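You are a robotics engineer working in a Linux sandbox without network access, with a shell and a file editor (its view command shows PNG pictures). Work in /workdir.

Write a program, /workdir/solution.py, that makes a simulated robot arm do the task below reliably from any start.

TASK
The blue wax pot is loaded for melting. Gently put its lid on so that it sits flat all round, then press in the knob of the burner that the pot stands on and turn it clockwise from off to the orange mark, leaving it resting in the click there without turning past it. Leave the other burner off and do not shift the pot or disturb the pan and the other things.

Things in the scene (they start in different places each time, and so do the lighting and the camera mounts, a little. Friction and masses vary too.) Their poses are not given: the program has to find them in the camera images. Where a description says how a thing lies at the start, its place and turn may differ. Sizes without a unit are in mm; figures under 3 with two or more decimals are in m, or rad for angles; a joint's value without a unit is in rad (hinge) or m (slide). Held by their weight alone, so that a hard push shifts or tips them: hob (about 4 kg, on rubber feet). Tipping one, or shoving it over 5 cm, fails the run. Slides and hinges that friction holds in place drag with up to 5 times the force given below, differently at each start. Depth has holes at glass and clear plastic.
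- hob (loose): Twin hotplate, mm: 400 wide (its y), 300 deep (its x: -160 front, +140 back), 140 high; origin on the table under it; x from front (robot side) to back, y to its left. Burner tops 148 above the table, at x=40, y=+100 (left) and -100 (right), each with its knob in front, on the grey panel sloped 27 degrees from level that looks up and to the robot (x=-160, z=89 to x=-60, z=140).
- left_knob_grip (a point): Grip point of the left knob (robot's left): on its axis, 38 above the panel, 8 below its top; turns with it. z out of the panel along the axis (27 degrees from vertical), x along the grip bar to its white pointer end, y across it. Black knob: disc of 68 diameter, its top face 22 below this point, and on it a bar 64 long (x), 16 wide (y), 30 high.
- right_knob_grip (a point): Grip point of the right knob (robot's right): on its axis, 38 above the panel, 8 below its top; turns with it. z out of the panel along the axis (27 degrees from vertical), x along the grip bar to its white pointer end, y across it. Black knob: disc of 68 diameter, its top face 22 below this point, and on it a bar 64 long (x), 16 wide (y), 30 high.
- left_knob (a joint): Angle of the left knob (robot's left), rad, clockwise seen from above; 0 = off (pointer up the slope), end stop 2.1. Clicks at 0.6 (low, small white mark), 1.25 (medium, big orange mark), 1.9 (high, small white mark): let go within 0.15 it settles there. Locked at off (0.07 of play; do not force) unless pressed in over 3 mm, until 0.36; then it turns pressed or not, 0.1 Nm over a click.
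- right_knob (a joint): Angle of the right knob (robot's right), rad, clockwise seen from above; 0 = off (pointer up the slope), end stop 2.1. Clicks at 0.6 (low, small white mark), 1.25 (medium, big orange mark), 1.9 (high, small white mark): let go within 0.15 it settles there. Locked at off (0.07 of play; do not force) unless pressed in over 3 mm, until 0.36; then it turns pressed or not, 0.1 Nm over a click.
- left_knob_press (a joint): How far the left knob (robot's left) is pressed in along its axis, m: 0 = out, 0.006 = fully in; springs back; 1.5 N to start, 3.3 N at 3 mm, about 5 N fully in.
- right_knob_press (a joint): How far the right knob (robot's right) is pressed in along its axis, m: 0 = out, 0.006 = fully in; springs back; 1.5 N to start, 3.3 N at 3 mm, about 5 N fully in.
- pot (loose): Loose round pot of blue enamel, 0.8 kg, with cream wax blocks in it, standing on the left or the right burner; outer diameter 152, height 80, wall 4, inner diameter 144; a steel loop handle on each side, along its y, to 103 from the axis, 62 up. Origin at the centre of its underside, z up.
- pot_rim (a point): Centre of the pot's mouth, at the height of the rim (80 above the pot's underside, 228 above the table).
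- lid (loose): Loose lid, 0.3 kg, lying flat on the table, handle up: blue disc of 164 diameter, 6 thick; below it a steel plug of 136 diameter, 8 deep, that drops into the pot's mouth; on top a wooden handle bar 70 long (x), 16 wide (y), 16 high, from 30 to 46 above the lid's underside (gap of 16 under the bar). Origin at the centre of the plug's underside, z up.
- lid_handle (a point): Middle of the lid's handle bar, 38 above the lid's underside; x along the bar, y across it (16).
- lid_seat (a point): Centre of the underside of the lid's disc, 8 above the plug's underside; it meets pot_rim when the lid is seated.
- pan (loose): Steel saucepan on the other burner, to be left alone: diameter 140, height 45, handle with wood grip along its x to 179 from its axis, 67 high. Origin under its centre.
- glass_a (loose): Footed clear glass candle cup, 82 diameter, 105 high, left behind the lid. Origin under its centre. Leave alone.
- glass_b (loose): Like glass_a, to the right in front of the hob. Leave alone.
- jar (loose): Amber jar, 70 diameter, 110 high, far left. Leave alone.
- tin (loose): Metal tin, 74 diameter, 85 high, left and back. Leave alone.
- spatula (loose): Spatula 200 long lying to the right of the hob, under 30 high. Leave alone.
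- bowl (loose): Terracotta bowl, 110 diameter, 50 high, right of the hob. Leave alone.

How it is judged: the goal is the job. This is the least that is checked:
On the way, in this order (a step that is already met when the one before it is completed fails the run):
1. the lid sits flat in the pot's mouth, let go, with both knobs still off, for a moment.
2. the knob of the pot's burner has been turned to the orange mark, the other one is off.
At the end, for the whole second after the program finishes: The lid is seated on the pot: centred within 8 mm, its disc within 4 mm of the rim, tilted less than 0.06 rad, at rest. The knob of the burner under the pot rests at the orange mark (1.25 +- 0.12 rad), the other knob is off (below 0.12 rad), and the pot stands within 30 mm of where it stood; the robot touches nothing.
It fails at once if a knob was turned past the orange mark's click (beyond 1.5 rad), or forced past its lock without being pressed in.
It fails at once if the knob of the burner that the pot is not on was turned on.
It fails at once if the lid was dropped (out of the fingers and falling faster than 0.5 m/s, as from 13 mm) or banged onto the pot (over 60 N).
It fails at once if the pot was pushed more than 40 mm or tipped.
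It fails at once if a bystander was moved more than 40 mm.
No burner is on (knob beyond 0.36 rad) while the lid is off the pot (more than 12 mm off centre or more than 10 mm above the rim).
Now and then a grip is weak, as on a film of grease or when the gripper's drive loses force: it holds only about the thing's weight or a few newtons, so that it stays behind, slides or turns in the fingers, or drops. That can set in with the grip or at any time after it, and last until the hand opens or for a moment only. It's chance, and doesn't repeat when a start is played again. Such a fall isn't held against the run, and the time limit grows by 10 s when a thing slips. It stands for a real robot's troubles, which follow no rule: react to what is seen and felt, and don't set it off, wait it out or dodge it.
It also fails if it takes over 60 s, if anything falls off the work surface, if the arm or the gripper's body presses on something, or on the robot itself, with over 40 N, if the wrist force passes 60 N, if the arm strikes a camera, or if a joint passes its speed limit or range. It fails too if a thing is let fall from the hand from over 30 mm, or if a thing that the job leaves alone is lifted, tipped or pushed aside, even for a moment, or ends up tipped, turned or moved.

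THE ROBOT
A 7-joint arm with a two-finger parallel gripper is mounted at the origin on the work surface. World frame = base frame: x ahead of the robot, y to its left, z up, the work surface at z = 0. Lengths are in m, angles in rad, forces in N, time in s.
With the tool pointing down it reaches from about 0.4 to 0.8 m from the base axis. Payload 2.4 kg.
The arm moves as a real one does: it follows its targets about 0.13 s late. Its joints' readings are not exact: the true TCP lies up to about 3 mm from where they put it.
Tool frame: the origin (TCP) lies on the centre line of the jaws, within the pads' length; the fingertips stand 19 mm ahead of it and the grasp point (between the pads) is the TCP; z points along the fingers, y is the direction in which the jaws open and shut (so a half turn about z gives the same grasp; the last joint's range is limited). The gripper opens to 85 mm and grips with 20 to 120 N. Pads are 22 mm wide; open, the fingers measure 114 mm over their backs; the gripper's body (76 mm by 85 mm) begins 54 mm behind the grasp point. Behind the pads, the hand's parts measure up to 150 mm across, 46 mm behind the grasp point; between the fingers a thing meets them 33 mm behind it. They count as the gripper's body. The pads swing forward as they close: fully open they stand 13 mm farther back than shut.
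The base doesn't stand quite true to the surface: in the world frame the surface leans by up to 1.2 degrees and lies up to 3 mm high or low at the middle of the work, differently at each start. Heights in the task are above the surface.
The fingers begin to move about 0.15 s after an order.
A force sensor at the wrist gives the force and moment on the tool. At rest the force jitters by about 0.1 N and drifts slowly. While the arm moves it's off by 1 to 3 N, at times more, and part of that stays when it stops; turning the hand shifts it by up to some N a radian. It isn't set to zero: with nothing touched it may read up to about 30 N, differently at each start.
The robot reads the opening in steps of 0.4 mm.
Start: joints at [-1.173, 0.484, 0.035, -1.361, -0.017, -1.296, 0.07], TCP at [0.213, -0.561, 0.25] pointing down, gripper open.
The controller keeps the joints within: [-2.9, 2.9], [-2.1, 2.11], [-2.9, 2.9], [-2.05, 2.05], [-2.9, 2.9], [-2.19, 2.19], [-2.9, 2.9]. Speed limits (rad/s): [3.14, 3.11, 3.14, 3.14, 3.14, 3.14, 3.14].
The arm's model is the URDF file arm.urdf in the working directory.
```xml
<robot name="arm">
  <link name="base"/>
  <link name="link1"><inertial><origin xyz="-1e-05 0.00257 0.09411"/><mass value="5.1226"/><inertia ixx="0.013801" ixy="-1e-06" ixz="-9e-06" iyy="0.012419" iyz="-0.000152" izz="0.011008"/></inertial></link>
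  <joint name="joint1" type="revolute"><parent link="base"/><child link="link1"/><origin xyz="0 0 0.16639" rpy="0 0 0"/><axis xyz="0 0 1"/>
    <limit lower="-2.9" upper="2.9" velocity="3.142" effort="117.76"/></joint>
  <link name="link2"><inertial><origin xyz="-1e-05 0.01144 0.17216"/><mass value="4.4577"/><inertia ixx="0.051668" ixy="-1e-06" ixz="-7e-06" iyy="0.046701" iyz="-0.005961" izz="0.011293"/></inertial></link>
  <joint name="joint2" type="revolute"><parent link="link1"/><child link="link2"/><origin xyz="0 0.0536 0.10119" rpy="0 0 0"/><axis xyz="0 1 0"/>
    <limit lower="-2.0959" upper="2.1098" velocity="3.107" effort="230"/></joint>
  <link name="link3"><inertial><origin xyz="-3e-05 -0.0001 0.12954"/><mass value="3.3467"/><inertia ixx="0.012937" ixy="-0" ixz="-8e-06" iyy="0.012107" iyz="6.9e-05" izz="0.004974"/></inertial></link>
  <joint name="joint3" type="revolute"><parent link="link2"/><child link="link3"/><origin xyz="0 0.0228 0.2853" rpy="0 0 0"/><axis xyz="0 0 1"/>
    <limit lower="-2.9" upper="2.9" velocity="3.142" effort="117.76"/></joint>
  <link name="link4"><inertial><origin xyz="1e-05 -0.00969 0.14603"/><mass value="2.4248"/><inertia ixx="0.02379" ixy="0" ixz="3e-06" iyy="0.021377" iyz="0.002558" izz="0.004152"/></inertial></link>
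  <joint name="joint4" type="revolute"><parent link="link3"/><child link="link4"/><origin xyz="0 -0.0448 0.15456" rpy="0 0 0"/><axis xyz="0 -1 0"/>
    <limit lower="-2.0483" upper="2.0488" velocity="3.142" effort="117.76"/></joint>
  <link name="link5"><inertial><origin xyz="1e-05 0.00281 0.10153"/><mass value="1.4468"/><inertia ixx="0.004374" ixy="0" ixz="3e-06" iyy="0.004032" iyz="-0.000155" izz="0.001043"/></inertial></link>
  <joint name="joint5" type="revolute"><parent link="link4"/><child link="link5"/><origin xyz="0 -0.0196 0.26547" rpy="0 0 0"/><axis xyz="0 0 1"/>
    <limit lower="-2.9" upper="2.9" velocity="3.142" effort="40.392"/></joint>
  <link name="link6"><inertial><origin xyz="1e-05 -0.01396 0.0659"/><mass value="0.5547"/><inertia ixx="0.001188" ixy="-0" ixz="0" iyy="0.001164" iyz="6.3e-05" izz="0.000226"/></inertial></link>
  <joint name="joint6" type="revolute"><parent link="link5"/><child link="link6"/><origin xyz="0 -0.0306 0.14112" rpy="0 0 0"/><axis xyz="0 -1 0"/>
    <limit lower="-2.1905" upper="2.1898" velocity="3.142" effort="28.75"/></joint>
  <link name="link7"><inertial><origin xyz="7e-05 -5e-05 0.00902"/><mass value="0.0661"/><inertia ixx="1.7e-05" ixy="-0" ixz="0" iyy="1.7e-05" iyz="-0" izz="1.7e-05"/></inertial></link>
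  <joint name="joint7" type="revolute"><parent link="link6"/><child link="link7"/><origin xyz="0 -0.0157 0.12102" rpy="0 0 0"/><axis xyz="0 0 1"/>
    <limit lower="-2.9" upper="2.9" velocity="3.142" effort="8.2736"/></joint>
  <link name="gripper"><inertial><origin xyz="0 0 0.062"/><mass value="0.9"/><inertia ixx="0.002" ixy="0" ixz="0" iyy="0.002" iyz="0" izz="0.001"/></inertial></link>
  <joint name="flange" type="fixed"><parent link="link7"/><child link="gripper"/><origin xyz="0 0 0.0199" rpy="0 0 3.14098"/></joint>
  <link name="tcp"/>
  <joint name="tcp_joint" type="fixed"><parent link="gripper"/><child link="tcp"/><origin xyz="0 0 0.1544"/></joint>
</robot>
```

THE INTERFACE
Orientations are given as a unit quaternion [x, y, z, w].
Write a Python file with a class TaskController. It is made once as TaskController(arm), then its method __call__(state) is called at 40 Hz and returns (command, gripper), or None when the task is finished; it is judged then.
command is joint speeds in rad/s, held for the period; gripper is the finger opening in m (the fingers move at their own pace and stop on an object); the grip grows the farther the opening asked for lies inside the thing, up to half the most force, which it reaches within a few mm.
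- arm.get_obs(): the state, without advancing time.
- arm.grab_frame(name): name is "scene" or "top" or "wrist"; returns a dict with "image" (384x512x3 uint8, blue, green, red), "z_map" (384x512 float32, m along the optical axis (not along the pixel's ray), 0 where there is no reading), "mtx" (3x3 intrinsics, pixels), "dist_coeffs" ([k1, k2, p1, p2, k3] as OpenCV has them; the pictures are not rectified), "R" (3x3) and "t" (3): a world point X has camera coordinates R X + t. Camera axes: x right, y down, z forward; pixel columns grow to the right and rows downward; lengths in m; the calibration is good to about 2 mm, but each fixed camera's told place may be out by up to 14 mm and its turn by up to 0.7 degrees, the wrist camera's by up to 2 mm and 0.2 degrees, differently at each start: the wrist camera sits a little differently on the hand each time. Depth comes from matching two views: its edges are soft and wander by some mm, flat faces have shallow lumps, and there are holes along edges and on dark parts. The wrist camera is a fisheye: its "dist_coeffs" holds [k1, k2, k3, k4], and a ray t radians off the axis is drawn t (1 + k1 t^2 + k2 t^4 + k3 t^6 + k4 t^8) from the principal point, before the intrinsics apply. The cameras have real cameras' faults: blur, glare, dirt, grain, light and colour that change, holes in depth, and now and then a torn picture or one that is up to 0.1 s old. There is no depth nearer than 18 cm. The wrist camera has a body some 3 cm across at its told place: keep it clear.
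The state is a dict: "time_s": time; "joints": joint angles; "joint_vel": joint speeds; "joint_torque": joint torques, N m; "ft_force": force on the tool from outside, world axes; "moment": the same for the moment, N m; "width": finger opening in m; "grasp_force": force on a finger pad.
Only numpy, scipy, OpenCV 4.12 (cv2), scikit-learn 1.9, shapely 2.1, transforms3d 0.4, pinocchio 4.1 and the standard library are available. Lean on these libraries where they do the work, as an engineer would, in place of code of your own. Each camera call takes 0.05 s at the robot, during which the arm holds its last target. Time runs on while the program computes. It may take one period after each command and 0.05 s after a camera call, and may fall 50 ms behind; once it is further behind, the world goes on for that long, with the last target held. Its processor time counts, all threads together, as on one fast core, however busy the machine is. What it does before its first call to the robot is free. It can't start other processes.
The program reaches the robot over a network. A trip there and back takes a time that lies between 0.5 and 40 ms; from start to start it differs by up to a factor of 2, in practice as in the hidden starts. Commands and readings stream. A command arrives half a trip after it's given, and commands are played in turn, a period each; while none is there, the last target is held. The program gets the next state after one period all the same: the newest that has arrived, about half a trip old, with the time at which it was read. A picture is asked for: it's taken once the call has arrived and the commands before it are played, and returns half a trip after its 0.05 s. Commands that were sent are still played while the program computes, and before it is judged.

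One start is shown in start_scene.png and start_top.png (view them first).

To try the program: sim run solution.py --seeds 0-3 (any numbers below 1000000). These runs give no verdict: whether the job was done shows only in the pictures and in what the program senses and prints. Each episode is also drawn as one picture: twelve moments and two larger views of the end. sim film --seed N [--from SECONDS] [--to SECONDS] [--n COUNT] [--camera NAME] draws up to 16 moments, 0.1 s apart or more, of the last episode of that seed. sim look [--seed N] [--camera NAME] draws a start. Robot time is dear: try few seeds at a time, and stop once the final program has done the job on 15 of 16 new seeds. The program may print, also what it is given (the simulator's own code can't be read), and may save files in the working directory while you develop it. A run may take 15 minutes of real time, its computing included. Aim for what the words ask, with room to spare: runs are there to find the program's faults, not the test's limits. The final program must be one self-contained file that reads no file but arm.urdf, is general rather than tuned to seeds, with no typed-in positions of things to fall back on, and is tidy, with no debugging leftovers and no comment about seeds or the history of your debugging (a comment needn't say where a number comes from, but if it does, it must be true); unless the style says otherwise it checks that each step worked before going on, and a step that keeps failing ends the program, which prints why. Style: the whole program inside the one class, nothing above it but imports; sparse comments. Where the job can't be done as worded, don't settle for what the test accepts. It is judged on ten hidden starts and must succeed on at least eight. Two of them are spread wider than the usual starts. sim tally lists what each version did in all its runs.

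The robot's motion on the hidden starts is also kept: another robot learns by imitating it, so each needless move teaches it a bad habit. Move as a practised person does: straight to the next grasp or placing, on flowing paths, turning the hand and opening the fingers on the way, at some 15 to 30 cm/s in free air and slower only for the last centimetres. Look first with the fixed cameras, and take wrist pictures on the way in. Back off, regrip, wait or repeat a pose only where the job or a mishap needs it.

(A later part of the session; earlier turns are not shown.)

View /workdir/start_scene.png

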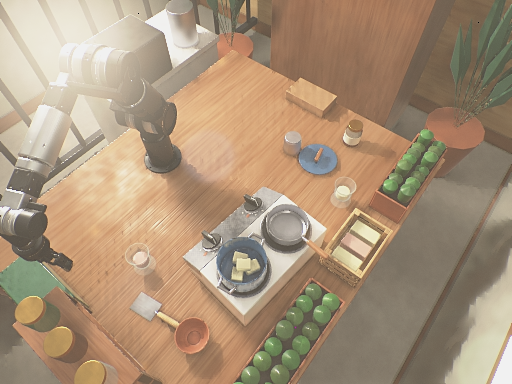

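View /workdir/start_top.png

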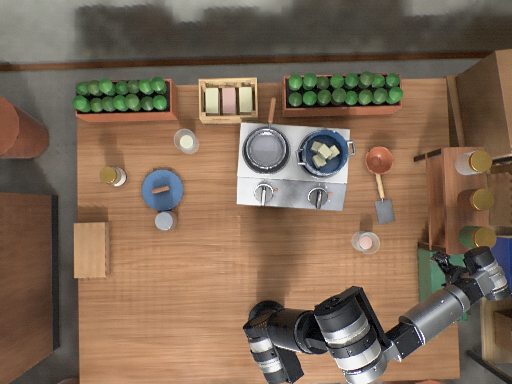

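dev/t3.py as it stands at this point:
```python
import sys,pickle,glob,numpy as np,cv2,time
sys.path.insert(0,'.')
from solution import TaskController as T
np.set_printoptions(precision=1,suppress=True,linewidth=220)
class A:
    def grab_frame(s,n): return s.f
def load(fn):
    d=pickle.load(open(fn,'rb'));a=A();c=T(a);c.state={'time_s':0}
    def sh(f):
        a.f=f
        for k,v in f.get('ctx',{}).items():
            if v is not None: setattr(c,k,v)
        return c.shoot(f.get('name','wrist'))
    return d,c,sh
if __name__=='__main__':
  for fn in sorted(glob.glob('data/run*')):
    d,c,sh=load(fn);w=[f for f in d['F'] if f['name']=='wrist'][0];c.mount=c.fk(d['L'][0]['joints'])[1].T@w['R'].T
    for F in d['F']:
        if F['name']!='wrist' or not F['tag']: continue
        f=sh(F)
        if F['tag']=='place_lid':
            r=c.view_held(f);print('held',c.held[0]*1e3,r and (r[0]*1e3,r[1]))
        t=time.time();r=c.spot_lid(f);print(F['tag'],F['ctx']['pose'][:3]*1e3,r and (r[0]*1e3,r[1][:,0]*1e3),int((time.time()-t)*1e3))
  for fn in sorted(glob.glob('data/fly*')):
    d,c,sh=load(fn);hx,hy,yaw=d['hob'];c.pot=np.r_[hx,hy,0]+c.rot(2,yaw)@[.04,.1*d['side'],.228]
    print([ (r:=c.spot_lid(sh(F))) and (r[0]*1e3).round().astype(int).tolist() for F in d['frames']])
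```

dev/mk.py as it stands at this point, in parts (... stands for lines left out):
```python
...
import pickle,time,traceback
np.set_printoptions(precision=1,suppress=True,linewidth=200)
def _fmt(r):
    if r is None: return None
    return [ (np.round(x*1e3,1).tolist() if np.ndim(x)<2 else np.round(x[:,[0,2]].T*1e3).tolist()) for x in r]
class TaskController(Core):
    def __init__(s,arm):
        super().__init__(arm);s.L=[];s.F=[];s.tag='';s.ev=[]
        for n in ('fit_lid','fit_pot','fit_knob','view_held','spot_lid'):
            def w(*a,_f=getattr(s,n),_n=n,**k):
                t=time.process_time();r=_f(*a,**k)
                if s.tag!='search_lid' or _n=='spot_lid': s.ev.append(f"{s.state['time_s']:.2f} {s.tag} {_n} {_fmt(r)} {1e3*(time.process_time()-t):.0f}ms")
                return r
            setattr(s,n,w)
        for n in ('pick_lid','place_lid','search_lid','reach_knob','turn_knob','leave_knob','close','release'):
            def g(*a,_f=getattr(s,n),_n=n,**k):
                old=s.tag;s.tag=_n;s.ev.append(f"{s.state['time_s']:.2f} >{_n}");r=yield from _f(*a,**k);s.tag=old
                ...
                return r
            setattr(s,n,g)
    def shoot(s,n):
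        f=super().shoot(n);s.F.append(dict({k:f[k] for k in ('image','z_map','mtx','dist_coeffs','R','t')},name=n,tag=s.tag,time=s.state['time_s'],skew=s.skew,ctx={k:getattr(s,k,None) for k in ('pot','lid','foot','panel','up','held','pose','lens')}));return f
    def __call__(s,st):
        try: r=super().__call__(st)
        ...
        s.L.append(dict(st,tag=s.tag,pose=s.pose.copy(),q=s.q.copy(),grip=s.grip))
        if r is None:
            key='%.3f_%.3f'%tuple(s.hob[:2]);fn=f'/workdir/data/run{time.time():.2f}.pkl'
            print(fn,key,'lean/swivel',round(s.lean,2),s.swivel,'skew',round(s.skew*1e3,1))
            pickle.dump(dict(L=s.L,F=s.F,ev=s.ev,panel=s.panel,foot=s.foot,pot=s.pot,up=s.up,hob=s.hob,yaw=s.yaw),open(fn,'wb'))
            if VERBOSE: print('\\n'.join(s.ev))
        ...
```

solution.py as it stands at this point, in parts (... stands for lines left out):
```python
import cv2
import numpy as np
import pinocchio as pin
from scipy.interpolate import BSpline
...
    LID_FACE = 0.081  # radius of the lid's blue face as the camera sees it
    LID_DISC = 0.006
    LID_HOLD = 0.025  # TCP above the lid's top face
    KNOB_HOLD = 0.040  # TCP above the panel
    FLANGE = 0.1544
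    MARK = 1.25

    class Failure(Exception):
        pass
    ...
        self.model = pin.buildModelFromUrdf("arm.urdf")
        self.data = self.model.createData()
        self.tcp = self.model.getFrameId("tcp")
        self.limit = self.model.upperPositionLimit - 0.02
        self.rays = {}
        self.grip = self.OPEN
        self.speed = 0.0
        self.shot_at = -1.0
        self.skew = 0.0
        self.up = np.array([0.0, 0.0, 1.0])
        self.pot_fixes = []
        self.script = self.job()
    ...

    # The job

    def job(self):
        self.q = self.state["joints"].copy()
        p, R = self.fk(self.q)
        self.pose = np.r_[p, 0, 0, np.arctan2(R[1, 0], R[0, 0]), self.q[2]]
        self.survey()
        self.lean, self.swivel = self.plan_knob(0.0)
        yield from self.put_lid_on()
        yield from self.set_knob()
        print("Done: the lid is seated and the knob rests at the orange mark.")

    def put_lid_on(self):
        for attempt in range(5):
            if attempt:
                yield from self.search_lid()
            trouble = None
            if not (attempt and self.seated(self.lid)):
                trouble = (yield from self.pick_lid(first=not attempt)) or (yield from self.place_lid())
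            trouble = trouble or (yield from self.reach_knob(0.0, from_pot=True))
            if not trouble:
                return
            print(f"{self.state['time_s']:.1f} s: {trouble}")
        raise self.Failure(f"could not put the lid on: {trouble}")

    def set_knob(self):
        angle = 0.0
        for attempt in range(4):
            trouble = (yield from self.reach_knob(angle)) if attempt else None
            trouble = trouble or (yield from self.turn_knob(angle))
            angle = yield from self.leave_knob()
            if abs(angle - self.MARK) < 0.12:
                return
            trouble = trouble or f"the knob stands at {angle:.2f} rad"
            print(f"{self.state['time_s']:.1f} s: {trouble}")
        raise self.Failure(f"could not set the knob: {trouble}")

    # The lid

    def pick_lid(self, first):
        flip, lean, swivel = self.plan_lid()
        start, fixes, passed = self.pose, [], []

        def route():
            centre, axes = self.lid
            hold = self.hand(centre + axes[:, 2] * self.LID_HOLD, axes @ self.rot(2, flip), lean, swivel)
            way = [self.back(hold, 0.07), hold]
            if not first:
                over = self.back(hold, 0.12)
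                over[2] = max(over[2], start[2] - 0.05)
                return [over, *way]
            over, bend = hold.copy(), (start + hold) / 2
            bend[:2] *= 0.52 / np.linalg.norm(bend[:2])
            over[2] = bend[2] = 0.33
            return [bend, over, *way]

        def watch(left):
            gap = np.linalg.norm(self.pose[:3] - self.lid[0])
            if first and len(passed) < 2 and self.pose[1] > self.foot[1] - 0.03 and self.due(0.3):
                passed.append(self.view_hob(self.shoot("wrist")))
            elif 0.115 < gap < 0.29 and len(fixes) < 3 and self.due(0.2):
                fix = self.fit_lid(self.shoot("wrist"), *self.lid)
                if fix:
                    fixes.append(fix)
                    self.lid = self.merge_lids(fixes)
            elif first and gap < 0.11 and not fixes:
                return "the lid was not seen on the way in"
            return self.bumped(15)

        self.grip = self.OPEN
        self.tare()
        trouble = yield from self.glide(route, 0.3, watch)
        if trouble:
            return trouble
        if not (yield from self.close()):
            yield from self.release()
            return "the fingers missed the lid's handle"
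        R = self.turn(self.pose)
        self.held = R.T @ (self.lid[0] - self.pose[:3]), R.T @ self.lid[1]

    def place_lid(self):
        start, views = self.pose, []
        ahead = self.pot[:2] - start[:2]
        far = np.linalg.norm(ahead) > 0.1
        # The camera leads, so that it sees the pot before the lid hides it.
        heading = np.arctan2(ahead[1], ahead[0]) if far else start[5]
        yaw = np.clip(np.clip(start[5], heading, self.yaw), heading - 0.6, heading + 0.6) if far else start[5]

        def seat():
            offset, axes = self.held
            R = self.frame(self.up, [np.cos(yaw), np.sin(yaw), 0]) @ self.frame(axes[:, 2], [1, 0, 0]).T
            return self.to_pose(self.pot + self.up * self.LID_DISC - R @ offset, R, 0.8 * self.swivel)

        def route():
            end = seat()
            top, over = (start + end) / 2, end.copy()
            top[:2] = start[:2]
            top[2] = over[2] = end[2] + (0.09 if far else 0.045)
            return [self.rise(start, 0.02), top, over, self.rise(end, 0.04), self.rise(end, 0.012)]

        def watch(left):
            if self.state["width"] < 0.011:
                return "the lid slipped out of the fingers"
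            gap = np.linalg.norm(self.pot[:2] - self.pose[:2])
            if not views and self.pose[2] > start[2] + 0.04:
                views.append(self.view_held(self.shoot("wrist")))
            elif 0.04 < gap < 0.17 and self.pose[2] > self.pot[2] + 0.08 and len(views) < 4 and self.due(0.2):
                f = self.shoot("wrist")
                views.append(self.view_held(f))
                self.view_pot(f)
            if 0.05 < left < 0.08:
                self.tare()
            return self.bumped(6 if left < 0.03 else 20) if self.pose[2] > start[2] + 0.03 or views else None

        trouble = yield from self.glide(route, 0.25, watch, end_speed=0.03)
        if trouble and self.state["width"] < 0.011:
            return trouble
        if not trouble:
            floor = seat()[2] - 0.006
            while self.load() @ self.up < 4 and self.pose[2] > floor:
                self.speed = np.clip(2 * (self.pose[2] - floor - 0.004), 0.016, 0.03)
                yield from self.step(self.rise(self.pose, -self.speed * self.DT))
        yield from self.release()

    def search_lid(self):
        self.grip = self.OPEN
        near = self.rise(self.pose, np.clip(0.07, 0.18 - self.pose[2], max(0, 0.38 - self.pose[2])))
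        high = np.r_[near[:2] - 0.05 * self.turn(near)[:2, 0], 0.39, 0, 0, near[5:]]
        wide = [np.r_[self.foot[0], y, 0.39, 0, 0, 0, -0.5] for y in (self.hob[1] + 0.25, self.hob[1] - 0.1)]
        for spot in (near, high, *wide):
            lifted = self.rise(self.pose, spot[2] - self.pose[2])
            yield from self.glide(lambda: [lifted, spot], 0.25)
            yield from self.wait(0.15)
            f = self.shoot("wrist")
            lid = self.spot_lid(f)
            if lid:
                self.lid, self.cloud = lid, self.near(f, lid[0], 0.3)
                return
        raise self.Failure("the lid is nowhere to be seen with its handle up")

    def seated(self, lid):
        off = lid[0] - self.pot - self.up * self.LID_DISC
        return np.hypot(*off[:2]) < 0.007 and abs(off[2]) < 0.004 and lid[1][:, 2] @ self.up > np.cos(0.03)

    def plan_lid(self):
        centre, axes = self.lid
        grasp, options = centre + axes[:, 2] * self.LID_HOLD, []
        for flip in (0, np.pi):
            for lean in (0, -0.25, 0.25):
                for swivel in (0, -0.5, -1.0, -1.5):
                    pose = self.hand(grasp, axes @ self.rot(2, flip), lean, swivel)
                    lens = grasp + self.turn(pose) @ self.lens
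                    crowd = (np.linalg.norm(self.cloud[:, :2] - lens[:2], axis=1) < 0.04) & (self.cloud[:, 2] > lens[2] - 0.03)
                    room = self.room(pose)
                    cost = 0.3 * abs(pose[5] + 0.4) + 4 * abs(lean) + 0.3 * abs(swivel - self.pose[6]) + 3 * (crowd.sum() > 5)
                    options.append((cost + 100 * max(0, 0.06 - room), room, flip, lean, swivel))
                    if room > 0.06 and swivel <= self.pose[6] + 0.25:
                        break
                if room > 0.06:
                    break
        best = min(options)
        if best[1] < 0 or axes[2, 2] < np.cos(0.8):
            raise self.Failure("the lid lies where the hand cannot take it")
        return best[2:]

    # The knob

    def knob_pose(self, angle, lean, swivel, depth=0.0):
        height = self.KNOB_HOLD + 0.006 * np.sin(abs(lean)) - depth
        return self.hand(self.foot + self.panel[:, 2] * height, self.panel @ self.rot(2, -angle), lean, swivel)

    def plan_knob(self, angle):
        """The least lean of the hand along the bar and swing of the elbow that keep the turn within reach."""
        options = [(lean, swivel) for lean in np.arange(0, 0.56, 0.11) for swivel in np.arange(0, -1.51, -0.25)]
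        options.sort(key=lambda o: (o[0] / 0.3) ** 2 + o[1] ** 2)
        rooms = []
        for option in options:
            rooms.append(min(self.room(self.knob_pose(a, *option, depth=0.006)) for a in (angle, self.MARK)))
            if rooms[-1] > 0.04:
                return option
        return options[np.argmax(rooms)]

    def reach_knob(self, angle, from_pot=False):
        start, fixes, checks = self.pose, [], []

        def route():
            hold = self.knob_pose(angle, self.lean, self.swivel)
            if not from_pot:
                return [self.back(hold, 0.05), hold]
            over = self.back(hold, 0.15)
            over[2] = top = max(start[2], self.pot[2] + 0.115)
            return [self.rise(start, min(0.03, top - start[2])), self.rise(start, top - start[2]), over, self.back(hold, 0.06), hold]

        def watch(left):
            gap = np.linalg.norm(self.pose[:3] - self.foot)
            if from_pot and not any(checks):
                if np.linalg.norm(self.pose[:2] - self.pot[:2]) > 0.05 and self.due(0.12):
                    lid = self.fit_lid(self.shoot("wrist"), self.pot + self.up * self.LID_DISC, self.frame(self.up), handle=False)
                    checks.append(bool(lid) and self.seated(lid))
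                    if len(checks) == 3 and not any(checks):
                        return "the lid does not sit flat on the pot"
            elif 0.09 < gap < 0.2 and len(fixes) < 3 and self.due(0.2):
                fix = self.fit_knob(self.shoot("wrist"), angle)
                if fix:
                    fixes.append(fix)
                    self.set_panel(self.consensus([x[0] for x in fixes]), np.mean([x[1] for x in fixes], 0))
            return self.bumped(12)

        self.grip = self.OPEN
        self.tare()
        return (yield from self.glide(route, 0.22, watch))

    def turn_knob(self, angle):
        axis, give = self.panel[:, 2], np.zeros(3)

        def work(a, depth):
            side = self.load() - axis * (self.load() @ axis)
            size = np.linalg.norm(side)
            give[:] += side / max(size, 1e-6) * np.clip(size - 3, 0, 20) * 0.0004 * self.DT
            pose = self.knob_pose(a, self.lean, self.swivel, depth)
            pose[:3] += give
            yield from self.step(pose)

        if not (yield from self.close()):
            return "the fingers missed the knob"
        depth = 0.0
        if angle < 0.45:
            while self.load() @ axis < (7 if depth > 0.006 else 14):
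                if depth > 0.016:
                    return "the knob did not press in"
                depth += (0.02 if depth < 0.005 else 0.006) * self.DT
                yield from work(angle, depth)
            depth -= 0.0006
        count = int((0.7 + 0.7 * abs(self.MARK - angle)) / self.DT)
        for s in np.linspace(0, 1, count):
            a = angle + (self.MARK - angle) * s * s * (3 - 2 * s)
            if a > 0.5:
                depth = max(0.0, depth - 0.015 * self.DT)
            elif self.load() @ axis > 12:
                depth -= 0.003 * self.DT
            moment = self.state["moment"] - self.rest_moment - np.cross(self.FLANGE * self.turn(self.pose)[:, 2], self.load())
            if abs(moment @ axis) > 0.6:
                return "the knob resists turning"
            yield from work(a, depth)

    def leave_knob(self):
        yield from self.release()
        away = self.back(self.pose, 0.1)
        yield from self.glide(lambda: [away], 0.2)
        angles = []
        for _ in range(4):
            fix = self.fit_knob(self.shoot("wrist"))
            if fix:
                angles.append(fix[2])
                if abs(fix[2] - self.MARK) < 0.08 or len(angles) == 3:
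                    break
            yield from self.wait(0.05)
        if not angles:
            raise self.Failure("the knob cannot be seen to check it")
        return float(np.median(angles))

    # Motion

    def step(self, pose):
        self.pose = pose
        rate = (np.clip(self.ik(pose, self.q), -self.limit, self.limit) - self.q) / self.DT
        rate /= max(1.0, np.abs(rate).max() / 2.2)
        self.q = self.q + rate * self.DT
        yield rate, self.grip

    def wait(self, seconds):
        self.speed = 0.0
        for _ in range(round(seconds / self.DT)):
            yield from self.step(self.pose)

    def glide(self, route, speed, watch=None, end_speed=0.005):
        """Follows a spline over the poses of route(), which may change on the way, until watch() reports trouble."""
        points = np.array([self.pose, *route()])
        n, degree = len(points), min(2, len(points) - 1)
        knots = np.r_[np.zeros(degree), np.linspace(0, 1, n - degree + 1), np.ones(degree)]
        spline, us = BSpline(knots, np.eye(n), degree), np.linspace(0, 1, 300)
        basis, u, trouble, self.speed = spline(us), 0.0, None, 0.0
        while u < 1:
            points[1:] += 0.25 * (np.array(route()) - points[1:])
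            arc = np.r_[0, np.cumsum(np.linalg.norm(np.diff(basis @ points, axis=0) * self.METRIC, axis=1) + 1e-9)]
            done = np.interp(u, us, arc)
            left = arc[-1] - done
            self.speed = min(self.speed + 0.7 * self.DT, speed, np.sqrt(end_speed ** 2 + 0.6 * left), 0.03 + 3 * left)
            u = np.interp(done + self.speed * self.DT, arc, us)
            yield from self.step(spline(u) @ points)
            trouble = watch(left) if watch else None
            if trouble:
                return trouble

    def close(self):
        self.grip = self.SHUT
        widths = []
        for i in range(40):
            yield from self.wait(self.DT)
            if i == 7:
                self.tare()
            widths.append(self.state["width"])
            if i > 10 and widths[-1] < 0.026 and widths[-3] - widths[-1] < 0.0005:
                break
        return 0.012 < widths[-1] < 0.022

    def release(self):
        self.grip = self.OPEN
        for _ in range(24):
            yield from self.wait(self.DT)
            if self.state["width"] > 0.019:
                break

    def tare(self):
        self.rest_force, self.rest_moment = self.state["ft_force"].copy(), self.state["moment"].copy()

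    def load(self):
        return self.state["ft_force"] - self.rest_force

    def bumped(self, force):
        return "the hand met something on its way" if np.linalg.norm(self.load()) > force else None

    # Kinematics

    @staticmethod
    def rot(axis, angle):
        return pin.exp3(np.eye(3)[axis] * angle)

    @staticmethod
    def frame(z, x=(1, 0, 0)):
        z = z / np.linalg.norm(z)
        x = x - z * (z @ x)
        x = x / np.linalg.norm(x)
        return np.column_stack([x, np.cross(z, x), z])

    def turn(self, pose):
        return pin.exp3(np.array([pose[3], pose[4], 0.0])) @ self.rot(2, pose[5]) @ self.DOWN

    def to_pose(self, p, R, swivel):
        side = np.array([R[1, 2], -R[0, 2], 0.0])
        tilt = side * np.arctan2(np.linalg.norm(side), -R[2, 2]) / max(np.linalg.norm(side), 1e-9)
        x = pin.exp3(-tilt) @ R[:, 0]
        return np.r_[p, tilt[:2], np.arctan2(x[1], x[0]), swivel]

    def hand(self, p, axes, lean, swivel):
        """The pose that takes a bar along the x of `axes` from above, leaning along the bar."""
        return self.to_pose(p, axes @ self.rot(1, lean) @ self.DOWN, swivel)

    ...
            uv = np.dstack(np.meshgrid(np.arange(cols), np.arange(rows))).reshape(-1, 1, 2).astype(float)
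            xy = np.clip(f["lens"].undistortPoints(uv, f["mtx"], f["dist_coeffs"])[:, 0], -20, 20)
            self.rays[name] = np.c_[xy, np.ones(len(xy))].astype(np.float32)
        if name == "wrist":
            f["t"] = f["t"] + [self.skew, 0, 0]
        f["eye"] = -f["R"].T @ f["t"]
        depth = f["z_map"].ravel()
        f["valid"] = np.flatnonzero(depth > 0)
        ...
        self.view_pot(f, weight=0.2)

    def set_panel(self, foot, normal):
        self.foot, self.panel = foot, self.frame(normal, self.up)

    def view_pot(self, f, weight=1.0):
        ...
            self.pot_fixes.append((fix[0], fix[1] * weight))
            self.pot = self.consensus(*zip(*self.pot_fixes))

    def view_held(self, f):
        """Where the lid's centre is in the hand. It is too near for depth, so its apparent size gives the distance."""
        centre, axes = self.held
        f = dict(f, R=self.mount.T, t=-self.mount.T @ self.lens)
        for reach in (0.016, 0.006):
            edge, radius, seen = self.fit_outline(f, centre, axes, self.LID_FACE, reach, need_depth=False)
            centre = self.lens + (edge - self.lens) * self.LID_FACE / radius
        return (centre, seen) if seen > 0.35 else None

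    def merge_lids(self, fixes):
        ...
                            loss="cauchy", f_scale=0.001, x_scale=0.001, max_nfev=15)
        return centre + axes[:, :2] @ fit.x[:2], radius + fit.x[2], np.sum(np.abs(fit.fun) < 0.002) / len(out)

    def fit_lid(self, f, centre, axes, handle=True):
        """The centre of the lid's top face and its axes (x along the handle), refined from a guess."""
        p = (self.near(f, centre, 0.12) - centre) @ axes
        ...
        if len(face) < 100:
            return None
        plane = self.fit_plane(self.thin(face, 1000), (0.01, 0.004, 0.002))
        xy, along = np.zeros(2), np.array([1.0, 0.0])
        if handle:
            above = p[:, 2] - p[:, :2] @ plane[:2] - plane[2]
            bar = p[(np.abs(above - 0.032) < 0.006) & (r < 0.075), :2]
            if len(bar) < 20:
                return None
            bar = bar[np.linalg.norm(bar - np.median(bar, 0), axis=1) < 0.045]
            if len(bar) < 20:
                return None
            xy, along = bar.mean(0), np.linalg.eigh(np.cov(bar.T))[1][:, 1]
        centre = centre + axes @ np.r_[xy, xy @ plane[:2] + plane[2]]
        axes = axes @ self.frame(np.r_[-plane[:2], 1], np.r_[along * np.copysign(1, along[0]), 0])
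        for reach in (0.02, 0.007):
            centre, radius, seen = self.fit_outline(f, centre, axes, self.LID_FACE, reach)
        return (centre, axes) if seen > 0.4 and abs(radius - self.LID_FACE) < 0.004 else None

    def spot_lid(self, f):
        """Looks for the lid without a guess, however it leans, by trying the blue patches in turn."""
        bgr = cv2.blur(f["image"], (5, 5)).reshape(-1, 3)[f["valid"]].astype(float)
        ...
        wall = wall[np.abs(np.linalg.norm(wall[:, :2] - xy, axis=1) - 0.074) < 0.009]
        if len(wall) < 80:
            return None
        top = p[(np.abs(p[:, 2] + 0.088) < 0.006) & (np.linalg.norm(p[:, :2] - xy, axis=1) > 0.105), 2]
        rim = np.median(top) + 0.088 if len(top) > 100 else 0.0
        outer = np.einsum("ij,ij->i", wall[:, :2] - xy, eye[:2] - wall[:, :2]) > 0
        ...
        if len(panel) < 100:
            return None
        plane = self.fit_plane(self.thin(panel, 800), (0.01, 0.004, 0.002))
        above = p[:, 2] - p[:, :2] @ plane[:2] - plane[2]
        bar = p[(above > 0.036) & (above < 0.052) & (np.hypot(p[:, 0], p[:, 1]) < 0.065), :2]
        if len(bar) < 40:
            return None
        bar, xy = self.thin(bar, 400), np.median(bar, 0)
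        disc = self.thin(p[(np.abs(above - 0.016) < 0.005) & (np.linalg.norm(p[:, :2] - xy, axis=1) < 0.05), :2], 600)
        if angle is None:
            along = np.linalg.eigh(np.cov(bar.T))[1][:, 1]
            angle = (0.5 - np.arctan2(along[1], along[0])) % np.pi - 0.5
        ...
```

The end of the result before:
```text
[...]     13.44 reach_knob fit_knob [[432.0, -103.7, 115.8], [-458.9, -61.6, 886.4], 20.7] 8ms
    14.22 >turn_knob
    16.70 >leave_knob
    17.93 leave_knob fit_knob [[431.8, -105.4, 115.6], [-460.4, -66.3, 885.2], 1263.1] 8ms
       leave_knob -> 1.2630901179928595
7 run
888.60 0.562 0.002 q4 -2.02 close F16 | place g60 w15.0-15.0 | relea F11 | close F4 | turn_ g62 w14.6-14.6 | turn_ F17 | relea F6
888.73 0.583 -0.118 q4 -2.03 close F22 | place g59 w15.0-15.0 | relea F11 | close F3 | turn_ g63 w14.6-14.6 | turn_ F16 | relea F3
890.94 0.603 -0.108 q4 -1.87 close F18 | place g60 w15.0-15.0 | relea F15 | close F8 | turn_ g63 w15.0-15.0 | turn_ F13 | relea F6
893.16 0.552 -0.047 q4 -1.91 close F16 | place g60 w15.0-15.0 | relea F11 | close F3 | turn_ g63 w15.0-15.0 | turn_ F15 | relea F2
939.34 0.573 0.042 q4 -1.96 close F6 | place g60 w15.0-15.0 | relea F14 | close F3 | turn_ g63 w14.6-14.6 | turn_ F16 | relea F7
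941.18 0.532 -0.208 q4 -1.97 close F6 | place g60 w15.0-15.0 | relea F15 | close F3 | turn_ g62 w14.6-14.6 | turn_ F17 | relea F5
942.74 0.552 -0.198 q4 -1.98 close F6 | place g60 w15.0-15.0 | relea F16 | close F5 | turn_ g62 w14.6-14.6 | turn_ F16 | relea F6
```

```bash
cd /workdir; python - <<'E'
s=open('solution.py').read()
def rep(a,b):
    global s
    assert s.count(a)==1,(s.count(a),a)
    s=s.replace(a,b)
a=s.index("    # The job\n");b=s.index("    # Kinematics\n")
s=s[:a]+'''    # The job

    def job(self):
        self.q = self.state["joints"].copy()
        p, R = self.fk(self.q)
        self.pose = self.to_pose(p, R, self.q[2])
        self.tare()
        self.survey()
        yield from self.put_lid_on()
        yield from self.set_knob()
        print("Done: the lid is seated and the knob rests at the orange mark.")

    def put_lid_on(self):
        for attempt in range(5):
            trouble = None
            if not attempt or not (yield from self.search_lid()):
                trouble = (yield from self.pick_lid(first=not attempt)) or (yield from self.place_lid())
            trouble = trouble or (yield from self.reach_knob(0.0, from_pot=True))
            if not trouble:
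                return
            print(f"{self.state['time_s']:.1f} s: {trouble}")
        raise self.Failure(f"could not get the lid on and the hand to the knob: {trouble}")

    def set_knob(self):
        angle = 0.0
        for attempt in range(4):
            trouble = (yield from self.reach_knob(angle)) if attempt else None
            trouble = trouble or (yield from self.turn_knob(angle))
            angle = yield from self.leave_knob()
            if abs(angle - self.MARK) < 0.1:
                return
            trouble = trouble or f"the knob stands at {angle:.2f} rad"
            print(f"{self.state['time_s']:.1f} s: {trouble}")
        raise self.Failure(f"could not set the knob: {trouble}")

    # The lid

    def pick_lid(self, first):
        flip, lean, swivel = self.plan_lid()
        start, fixes, passes = self.pose, [], 0

        def route():
            centre, axes = self.lid
            hold = self.hand(centre + axes[:, 2] * self.LID_HOLD, axes @ self.rot(2, flip), lean, swivel)
            over = self.back(hold, 0.12)
            over[2] = 0.33 if first else max(over[2], start[2] - 0.05)
            way = [over, self.back(hold, 0.07), hold]
            if first:  # an arc round the base, which also takes the camera over the hob
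                bend = (start + hold) / 2
                way.insert(0, np.r_[bend[:2] * 0.52 / np.linalg.norm(bend[:2]), over[2], bend[3:]])
            return way

        def watch(_):
            nonlocal passes
            gap = np.linalg.norm(self.pose[:3] - self.lid[0])
            if first and passes < 2 and self.pose[1] > self.foot[1] - 0.03 and self.due(0.3):
                passes += 1
                self.view_hob(self.shoot("wrist"))
            elif 0.115 < gap < 0.29 and len(fixes) < 3 and self.due(0.2):
                fix = self.fit_lid(self.shoot("wrist"), *self.lid)
                if fix:
                    fixes.append(fix)
                    self.lid = self.merge_lids(fixes)
            elif first and gap < 0.11 and not fixes:
                return "the lid was not seen on the way in"

        trouble = yield from self.glide(route, 0.3, watch)
        if not trouble and not (yield from self.close()):
            trouble = "the fingers got no firm hold of the lid's handle"
        R = self.turn(self.pose)
        self.held = R.T @ (self.lid[0] - self.pose[:3]), R.T @ self.lid[1]
        return trouble

    def place_lid(self):
        start, (grasped, tilt), views, slid = self.pose, self.held, 0, 0.0
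        swivel = 0.8 * self.plan_knob(0.0)[1]
        # The camera is turned ahead, so that it sees the pot before the lid hides it.
        ahead = self.pot[:2] - start[:2]
        lead = np.clip(np.arctan2(ahead[1], ahead[0]) - self.yaw, -1.4, 1.4) * min(1, np.linalg.norm(ahead) / 0.15)
        yaw = np.clip(start[5], *sorted([self.yaw + lead / 2, self.yaw + lead]))

        def seat():
            R = self.frame(self.up, [np.cos(yaw), np.sin(yaw), 0]) @ self.frame(tilt[:, 2]).T
            return self.to_pose(self.pot + self.up * self.LID_DISC - R @ self.held[0], R, swivel)

        def route():
            end = seat()
            top, over = np.r_[start[:2], (start[2:] + end[2:]) / 2], end.copy()
            top[2] = over[2] = end[2] + 0.09
            return [self.rise(start, 0.02), top, over, self.rise(end, 0.04), self.rise(end, 0.012)]

        def watch(_):
            nonlocal views, slid
            if self.empty():
                return "the lid slipped out of the fingers"
            gap = np.linalg.norm(self.pot[:2] - self.pose[:2])
            pot_in_view = 0.04 < gap < 0.17 and self.pose[2] > self.pot[2] + 0.08
            if (pot_in_view and views < 4 and self.due(0.2)) or (not views and self.pose[2] > start[2] + 0.04):
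                views += 1
                f = self.shoot("wrist")
                centre = self.fit_held(f)
                if centre is not None:
                    slid = centre[2] - grasped[2] - 0.002
                    self.held = np.r_[centre[:2], grasped[2] + (slid if slid > 0.003 else 0)], tilt
                if pot_in_view:
                    self.view_pot(f)
            lifting = np.linalg.norm(self.pose[:2] - start[:2]) < 0.02 < gap - 0.04
            if lifting and (slid > 0.006 or self.state["grasp_force"] < self.FIRM):
                return "the grip on the lid is weak"
            if gap < 0.03 and not self.pot_fixes:
                return "the pot was not seen from the wrist"

        trouble = yield from self.glide(route, 0.25, watch, end_speed=0.03)
        rest = seat()
        if trouble == self.BUMP and np.linalg.norm(self.pose[:2] - rest[:2]) < 0.01 and self.pose[2] < rest[2] + 0.04:
            trouble = None
        if trouble and not self.empty():
            rest = self.rise(start, self.held[0][2] - grasped[2])
            above = self.rise(rest, max(0.012, self.pose[2] - rest[2]))
            yield from self.glide(lambda: [above, self.rise(rest, 0.012)], 0.2, lambda _: self.empty(), end_speed=0.03)
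        yield from self.set_down(rest[2])
        return trouble

    def set_down(self, height):
        """Lowers the lid until it is felt to rest, at about the given height of the hand, and lets go."""
        self.tare()
        while self.load() @ self.up < 4 and self.pose[2] > height - 0.006 and not self.empty():
            speed = np.clip(2 * (self.pose[2] - height + 0.002), 0.016, 0.03)
            yield from self.step(self.rise(self.pose, -speed * self.DT))
        yield from self.release()

    def search_lid(self):
        """After a mishap, looks from nearby and then from farther off. True if the lid is seated on the pot."""
        yield from self.release()
        self.pot_fixes = [(fix, 0.1 * weight) for fix, weight in self.pot_fixes[-1:]]
        close_by = self.rise(self.pose, np.clip(0.39 - self.pose[2], 0, max(0.09, 0.18 - self.pose[2])))
        close_by[:2] -= 0.04 * self.turn(close_by)[:2, 0] * (self.pose[2] > 0.24)
        spots = [close_by, np.r_[close_by[:2], 0.4, 0, 0, close_by[5:]]]
        spots += [np.r_[self.foot[0] - 0.03, self.hob[1] + side, 0.4, 0, 0, 0, -0.5] for side in (0.25, -0.1)]
        for spot in spots:
            way = [self.rise(self.pose, spot[2] - self.pose[2]), spot]
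            yield from self.glide(lambda: way, 0.25)
            f = self.shoot("wrist")
            if self.lid_seated(f):
                return True
            lid = self.spot_lid(f)
            if lid:
                self.lid, self.cloud = lid, self.near(f, lid[0], 0.3)
                return False
        raise self.Failure("the lid is nowhere to be seen with its handle up")

    def plan_lid(self):
        """Which way round to take the handle, how far to lean along it and how far to swing the elbow."""
        centre, axes = self.lid
        grasp, options = centre + axes[:, 2] * self.LID_HOLD, []
        for flip in (0, np.pi):
            for lean, swivel in itertools.product((0, -0.25, 0.25), np.linspace(self.pose[6], -1.5, 4)):
                pose = self.hand(grasp, axes @ self.rot(2, flip), lean, swivel)
                room = self.room(pose)
                if room > 0.03:
                    lens = self.cloud - grasp - self.turn(pose) @ self.lens
                    crowded = np.sum((np.hypot(lens[:, 0], lens[:, 1]) < 0.04) & (lens[:, 2] > -0.03)) > 5
                    options.append((abs(pose[5] + 0.4) + 8 * abs(lean) + 10 * crowded, flip, lean, swivel))
                if room > 0.1:
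                    break
        if not options or axes[2, 2] < np.cos(0.8):
            raise self.Failure("the lid lies where the hand cannot take it")
        return min(options, key=lambda option: option[0] + 0.3 * option[3])[1:]

    # The knob

    def knob_pose(self, angle, lean, swivel, depth=0.0):
        height = self.KNOB_HOLD + 0.008 * np.sin(lean) - depth
        return self.hand(self.foot + self.panel[:, 2] * height, self.panel @ self.rot(2, -angle), lean, swivel)

    def plan_knob(self, angle):
        """The least lean along the bar and swing of the elbow that keep the elbow off its limit through the turn."""
        options = sorted(itertools.product(np.linspace(0, 0.55, 6), np.linspace(0, -1.5, 7)),
                         key=lambda option: (option[0] / 0.3) ** 2 + option[1] ** 2)
        rooms = []
        for option in options:
            room = self.room(self.knob_pose(self.MARK, *option))
            rooms.append(min(room, self.room(self.knob_pose(angle, *option))) if room > -0.02 else room)
            if rooms[-1] > 0.04:
                break
        return options[np.argmax(rooms)]

    def reach_knob(self, angle, from_pot=False):
        self.lean, self.swivel = self.plan_knob(angle)
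        start, fixes, seated, looks = self.pose, [], not from_pot, 0

        def route():
            hold = self.knob_pose(angle, self.lean, self.swivel)
            way = [self.back(hold, 0.06), hold]
            if not from_pot:
                return [self.back(hold, 0.09), *way]
            over = self.back(hold, 0.15)
            over[2] = max(start[2], self.pot[2] + 0.115)
            climb = over[2] - start[2]
            return [self.rise(start, min(0.03, climb)), self.rise(start, climb), over, *way]

        def watch(left):
            nonlocal seated, looks
            gap = np.linalg.norm(self.pose[:3] - self.foot)
            if not seated:
                if np.linalg.norm(self.pose[:2] - self.pot[:2]) > 0.05 and self.due(0.12):
                    seated, looks = self.lid_seated(self.shoot("wrist")), looks + 1
                    if not seated and looks == 2:
                        return "the lid does not sit flat on the pot"
            elif 0.085 < gap < 0.2 and len(fixes) < 3 and self.due(0.2):
                fix = self.fit_knob(self.shoot("wrist"), angle)
                if fix:
                    fixes.append(fix)
                    feet, normals, _ = zip(*fixes)
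                    self.set_panel(self.consensus(feet), np.mean(normals, 0))
            if left < 0.04 and not self.knob_seen:
                return "the knob was not seen from the wrist"

        return (yield from self.glide(route, 0.22, watch))

    def turn_knob(self, angle):
        axis, give, depth = self.panel[:, 2], np.zeros(3), 0.0

        def work(at):
            """One period at the knob, giving way to sideways force so as not to shove the hob."""
            side = self.load() - axis * (self.load() @ axis)
            size = np.linalg.norm(side) + 1e-6
            give[:] += side / size * np.clip(size - 3, 0, 20) * 0.0004 * self.DT
            pose = self.knob_pose(at, self.lean, self.swivel, depth)
            pose[:3] += give
            yield from self.step(pose)

        if not (yield from self.close()):
            return "the fingers got no firm hold of the knob"
        if angle < self.UNLOCKED:
            while self.load() @ axis < (7.5 if depth > 0.003 else 12):
                if depth > 0.014:
                    return "the knob did not press in"
                depth += (0.02 if depth < 0.003 else 0.008) * self.DT
                yield from work(angle)
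            depth -= 0.0008
        for s in np.linspace(0, 1, int((0.7 + 0.7 * abs(self.MARK - angle)) / self.DT)):
            at, push = angle + (self.MARK - angle) * s * s * (3 - 2 * s), self.load() @ axis
            if at > self.UNLOCKED:
                depth = max(0.0, depth - 0.015 * self.DT)
            else:
                depth += 0.001 * (np.clip(push, 5, 11) - push) * self.DT
            moment = self.state["moment"] - self.rest_moment - np.cross(self.FLANGE * self.turn(self.pose)[:, 2], self.load())
            if abs(moment @ axis) > 0.6:
                return "the knob resists turning"
            yield from work(at)

    def leave_knob(self):
        """Lets go, draws the hand back and returns the angle at which the knob is seen."""
        yield from self.release()
        away, angles = self.back(self.pose, 0.105), []
        yield from self.glide(lambda: [away], 0.2)
        for _ in range(5):
            fix = self.fit_knob(self.shoot("wrist"))
            if fix:
                angles.append(fix[2])
                if abs(fix[2] - self.MARK) < 0.06 or len(angles) == 3:
                    break
            yield from self.wait(0.05)
        if not angles:
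            raise self.Failure("the knob cannot be seen to check it")
        return float(np.median(angles))

    # Motion and touch

    def step(self, pose):
        self.pose = pose
        rate = (np.clip(self.ik(pose, self.q), -self.limit, self.limit) - self.q) / self.DT
        rate /= max(1.0, np.abs(rate).max() / 2.2)
        self.q = self.q + rate * self.DT
        yield rate, self.grip

    def wait(self, seconds):
        for _ in range(round(seconds / self.DT)):
            yield from self.step(self.pose)

    def glide(self, route, top_speed, watch=None, end_speed=0.005):
        """Follows a spline over the poses of route(), which may change on the way.

        It ends early, returning the trouble, on a bump or when watch(distance left) reports one.
        """
        points = np.array([self.pose, *route()])
        count, degree = len(points), min(2, len(points) - 1)
        knots = np.r_[np.zeros(degree), np.linspace(0, 1, count - degree + 1), np.ones(degree)]
        spline, us = BSpline(knots, np.eye(count), degree), np.linspace(0, 1, 300)
        basis, u, speed = spline(us), 0.0, 0.0
        while u < 1:
            points[1:] += 0.25 * (np.array(route()) - points[1:])
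            arc = np.r_[0, np.cumsum(np.linalg.norm(np.diff(basis @ points, axis=0) * self.METRIC, axis=1) + 1e-9)]
            done = np.interp(u, us, arc)
            left = arc[-1] - done
            speed = min(speed + 0.7 * self.DT, top_speed, np.sqrt(end_speed ** 2 + 0.6 * left), 0.03 + 3 * left)
            u = np.interp(done + speed * self.DT, arc, us)
            yield from self.step(spline(u) @ points)
            # The sensor's zero wanders, so only a quick rise counts, and only once the last contact is left.
            self.rest_force = self.rest_force + (0.03 if done > 0.025 else 1.0) * self.load()
            if np.linalg.norm(self.load()) > 10:
                self.pose = np.r_[self.fk(self.state["joints"])[0], self.pose[3:]]
                yield from self.wait(0.25)
                return self.BUMP
            trouble = watch and watch(left)
            if trouble:
                return trouble

    def close(self):
        """Shuts the fingers on a 16 mm bar, taking a fresh grip if the first is weak."""
        for _ in range(3):
            self.grip, widths = self.SHUT, []
            for i in range(40):
                yield from self.wait(self.DT)
                if i == 6:
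                    self.tare()
                widths.append(self.state["width"])
                if i > 10 and widths[-1] < 0.026 and widths[-3] - widths[-1] < 0.0005:
                    break
            if self.empty() or widths[-1] > 0.022:
                return False
            if self.state["grasp_force"] > self.FIRM:
                return True
            yield from self.release(width=0.03)
        return False

    def release(self, width=0.019):
        self.grip = self.OPEN
        for _ in range(24):
            if self.state["width"] > width:
                break
            yield from self.wait(self.DT)

    def empty(self):
        return self.state["width"] < 0.011

    def tare(self):
        self.rest_force, self.rest_moment = self.state["ft_force"].copy(), self.state["moment"].copy()

    def load(self):
        return self.state["ft_force"] - self.rest_force

'''+s[b:]
rep("import cv2\n","import itertools\n\nimport cv2\n")
rep("    KNOB_HOLD = 0.040  # TCP above the panel\n","    KNOB_HOLD = 0.034  # TCP above the panel: the fingertips just meet the knob's disc\n")
rep("    MARK = 1.25\n","    UNLOCKED, MARK = 0.5, 1.25\n    FIRM = 15.0\n    BUMP = \"the hand met something on its way\"\n")
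rep("        self.speed = 0.0\n","");rep("        self.skew = 0.0\n","        self.knob_seen = False\n")
rep("upperPositionLimit - 0.02","upperPositionLimit - 0.015")
rep('''        if name == "wrist":
            f["t"] = f["t"] + [self.skew, 0, 0]
''','')
rep("        self.foot, self.panel = foot, self.frame(normal, self.up)","        self.foot, self.panel, self.knob_seen = foot, self.frame(normal, self.up), True")
rep("def view_held(","def fit_held(");rep("return (centre, seen) if seen > 0.35 else None","return centre if seen > 0.35 else None")
rep("for reach in (0.016, 0.006):","for reach in (0.024, 0.012, 0.006):")
rep("def fit_lid(self, f, centre, axes, handle=True)","def fit_lid(self, f, centre, axes)")
rep('''        xy, along = np.zeros(2), np.array([1.0, 0.0])
        if handle:
            above = p[:, 2] - p[:, :2] @ plane[:2] - plane[2]
            bar = p[(np.abs(above - 0.032) < 0.006) & (r < 0.075), :2]
            if len(bar) < 20:
                return None
            bar = bar[np.linalg.norm(bar - np.median(bar, 0), axis=1) < 0.045]
            if len(bar) < 20:
                return None
            xy, along = bar.mean(0), np.linalg.eigh(np.cov(bar.T))[1][:, 1]
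''','''        above = p[:, 2] - p[:, :2] @ plane[:2] - plane[2]
        bar = p[(np.abs(above - 0.032) < 0.006) & (r < 0.075), :2]
        if len(bar):
            bar = bar[np.linalg.norm(bar - np.median(bar, 0), axis=1) < 0.045]
        if len(bar) < 20:
            return None
        xy, along = bar.mean(0), np.linalg.eigh(np.cov(bar.T))[1][:, 1]
''')
rep('''    def spot_lid(self, f):''','''    def lid_seated(self, f):
        """The lid can lie level at the height of the rim only with its plug in the mouth."""
        p = (self.near(f, self.pot, 0.08) - self.pot) @ self.frame(self.up)
        p = self.thin(p[np.abs(p[:, 2] - self.LID_DISC) < 0.02], 1000)
        if len(p) < 200:
            return False
        plane = self.fit_plane(p, (0.008, 0.003, 0.002))
        flat = np.abs(p[:, 2] - p[:, :2] @ plane[:2] - plane[2]) < 0.003
        return flat.mean() > 0.7 and np.hypot(*plane[:2]) < 0.028 and abs(plane[2] - self.LID_DISC) < 0.004

    def spot_lid(self, f):''')
rep("(np.abs(p[:, 2] + 0.088) < 0.006)","(np.abs(p[:, 2] + 0.088) < 0.008)")
open('solution.py','w').write(s)
m=open('dev/mk.py').read()
m=m.replace("'view_held'","'fit_held','lid_seated'").replace(",skew=s.skew","").replace(",'skew',round(s.skew*1e3,1)","").replace("'pose','lens')","'pose','lens','mount')").replace("round(s.lean,2),s.swivel","getattr(s,'lean',0),getattr(s,'swivel',0)")
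m=m.replace("    if r is None: return None\n","    if r is None or isinstance(r,(bool,np.bool_)): return r\n").replace("'close','release')","'close','release','set_down')")
open('dev/mk.py','w').write(m)
E
cat > dev/t4.py <<'E'
import sys;sys.path.insert(0,'dev')
from t3 import *
for fn in sorted(glob.glob('data/cap*')):
    d=pickle.load(open(fn,'rb'));o=[]
    for k,n in(('top0','top'),('scene1','scene')):
        a=A();c=T(a);c.state={'time_s':0};a.f=d[k];h,p=c.height_map(c.shoot(n));l=c.find_lid(h)
        o+=[np.array(c.find_hob(h))*1e3,l and np.r_[l[0][:2],np.arctan(l[1][1,0]/l[1][0,0])]*1e3]
    print(*o)
for fn in sorted(glob.glob('data/run*')):
    d,c,sh=load(fn);print([(F['tag'][:2],int(c.lid_seated(sh(F)))) for F in d['F'][2:]])
E
OMP_NUM_THREADS=1 python dev/t4.py
```

```text
[ 739.3  602.5  -27.5 -160. ] [525.  315.  -62.8] [ 733.   582.5  -27.5 -160. ] [ 505.   320.  -118.1]
[ 739.9  602.5 -107.5   80. ] [ 460.   355.  -520.4] [ 722.4  612.5 -127.5   80. ] [ 470.   335.  -501.3]
[ 757.2  582.5 -117.5 -160. ] [505. 215. -23.] [ 740.9  562.5 -107.5 -160. ] [480.  230.   50.9]
[746.7 562.5   2.5 -80. ] [ 495.  330. -812.] [712.6 562.5   2.5 -80. ] [ 495.   345.  -728.6]
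[743.2 572.5  42.5 160. ] [450.  400.  929.1] [759.2 572.5  32.5 160. ] [430.  400.  921.5]
[ 731.1  552.5  -47.5 -160. ] [470.  410.  826.7] [ 725.9  542.5  -47.5 -160. ] [465.  410.  900.4]
[ 780.9  532.5 -207.5   -0. ] [ 515.   420.  1443.5] [ 748.5  542.5 -197.5   -0. ] [ 525.   425.  1432.3]
[ 750.2  552.5 -197.5   80. ] [500.  420.  643.2] [ 751.7  542.5 -187.5   80. ] [490.  430.  611.2]
[756.5 562.5 -67.5  80. ] [ 450.   375.  -213.8] [750.3 572.5 -67.5  80. ] [ 465.   375.  -281.8]
[738.5 622.5 -37.5  80. ] [590.  365.  483.9] [746.8 602.5 -37.5  80. ] [570.  375.  497.7]
[756.3 592.5 -87.5  -0. ] [  530.    325.  -1523.3] [762.8 602.5 -77.5  -0. ] [ 540.  330. 1497.]
[720.2 562.5 -57.5 160. ] [480.  395.  425.7] [755.  562.5 -67.5 160. ] [480.  385.  452.1]
[('pi', 0), ('pi', 0), ('pi', 0), ('pi', 0), ('pi', 0), ('pl', 0), ('pl', 0), ('pl', 0), ('pl', 0), ('re', 1), ('re', 1), ('re', 1), ('re', 0), ('le', 1)]
[('pi', 0), ('pi', 0), ('pi', 0), ('pi', 0), ('pi', 0), ('pl', 0), ('pl', 0), ('pl', 0), ('pl', 0), ('re', 1), ('re', 1), ('re', 1), ('re', 0), ('le', 1)]
[('pi', 0), ('pi', 0), ('pi', 0), ('pi', 0), ('pi', 0), ('pl', 0), ('pl', 0), ('pl', 0), ('pl', 0), ('re', 1), ('re', 1), ('re', 1), ('re', 0), ('le', 1)]
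[('pi', 0), ('pi', 0), ('pi', 0), ('pi', 0), ('pi', 0), ('pl', 0), ('pl', 0), ('pl', 0), ('pl', 0), ('re', 1), ('re', 1), ('re', 1), ('re', 1), ('le', 1)]
[('pi', 0), ('pi', 0), ('pi', 0), ('pi', 0), ('pi', 0), ('pl', 0), ('pl', 0), ('pl', 0), ('pl', 0), ('re', 1), ('re', 1), ('re', 1), ('re', 0), ('le', 1)]
[('pi', 0), ('pi', 0), ('pi', 0), ('pi', 0), ('pi', 0), ('pl', 0), ('pl', 0), ('pl', 0), ('pl', 0), ('re', 1), ('re', 1), ('re', 1), ('re', 0), ('le', 1)]
[('pi', 0), ('pi', 0), ('pi', 0), ('pi', 0), ('pi', 0), ('pl', 0), ('pl', 0), ('pl', 0), ('pl', 0), ('re', 1), ('re', 1), ('re', 1), ('re', 0), ('le', 1)]
[('pi', 0), ('pi', 0), ('pi', 0), ('pi', 0), ('pi', 0), ('pl', 0), ('pl', 0), ('pl', 0), ('pl', 0), ('re', 1), ('re', 1), ('re', 1), ('re', 0), ('le', 1)]
```

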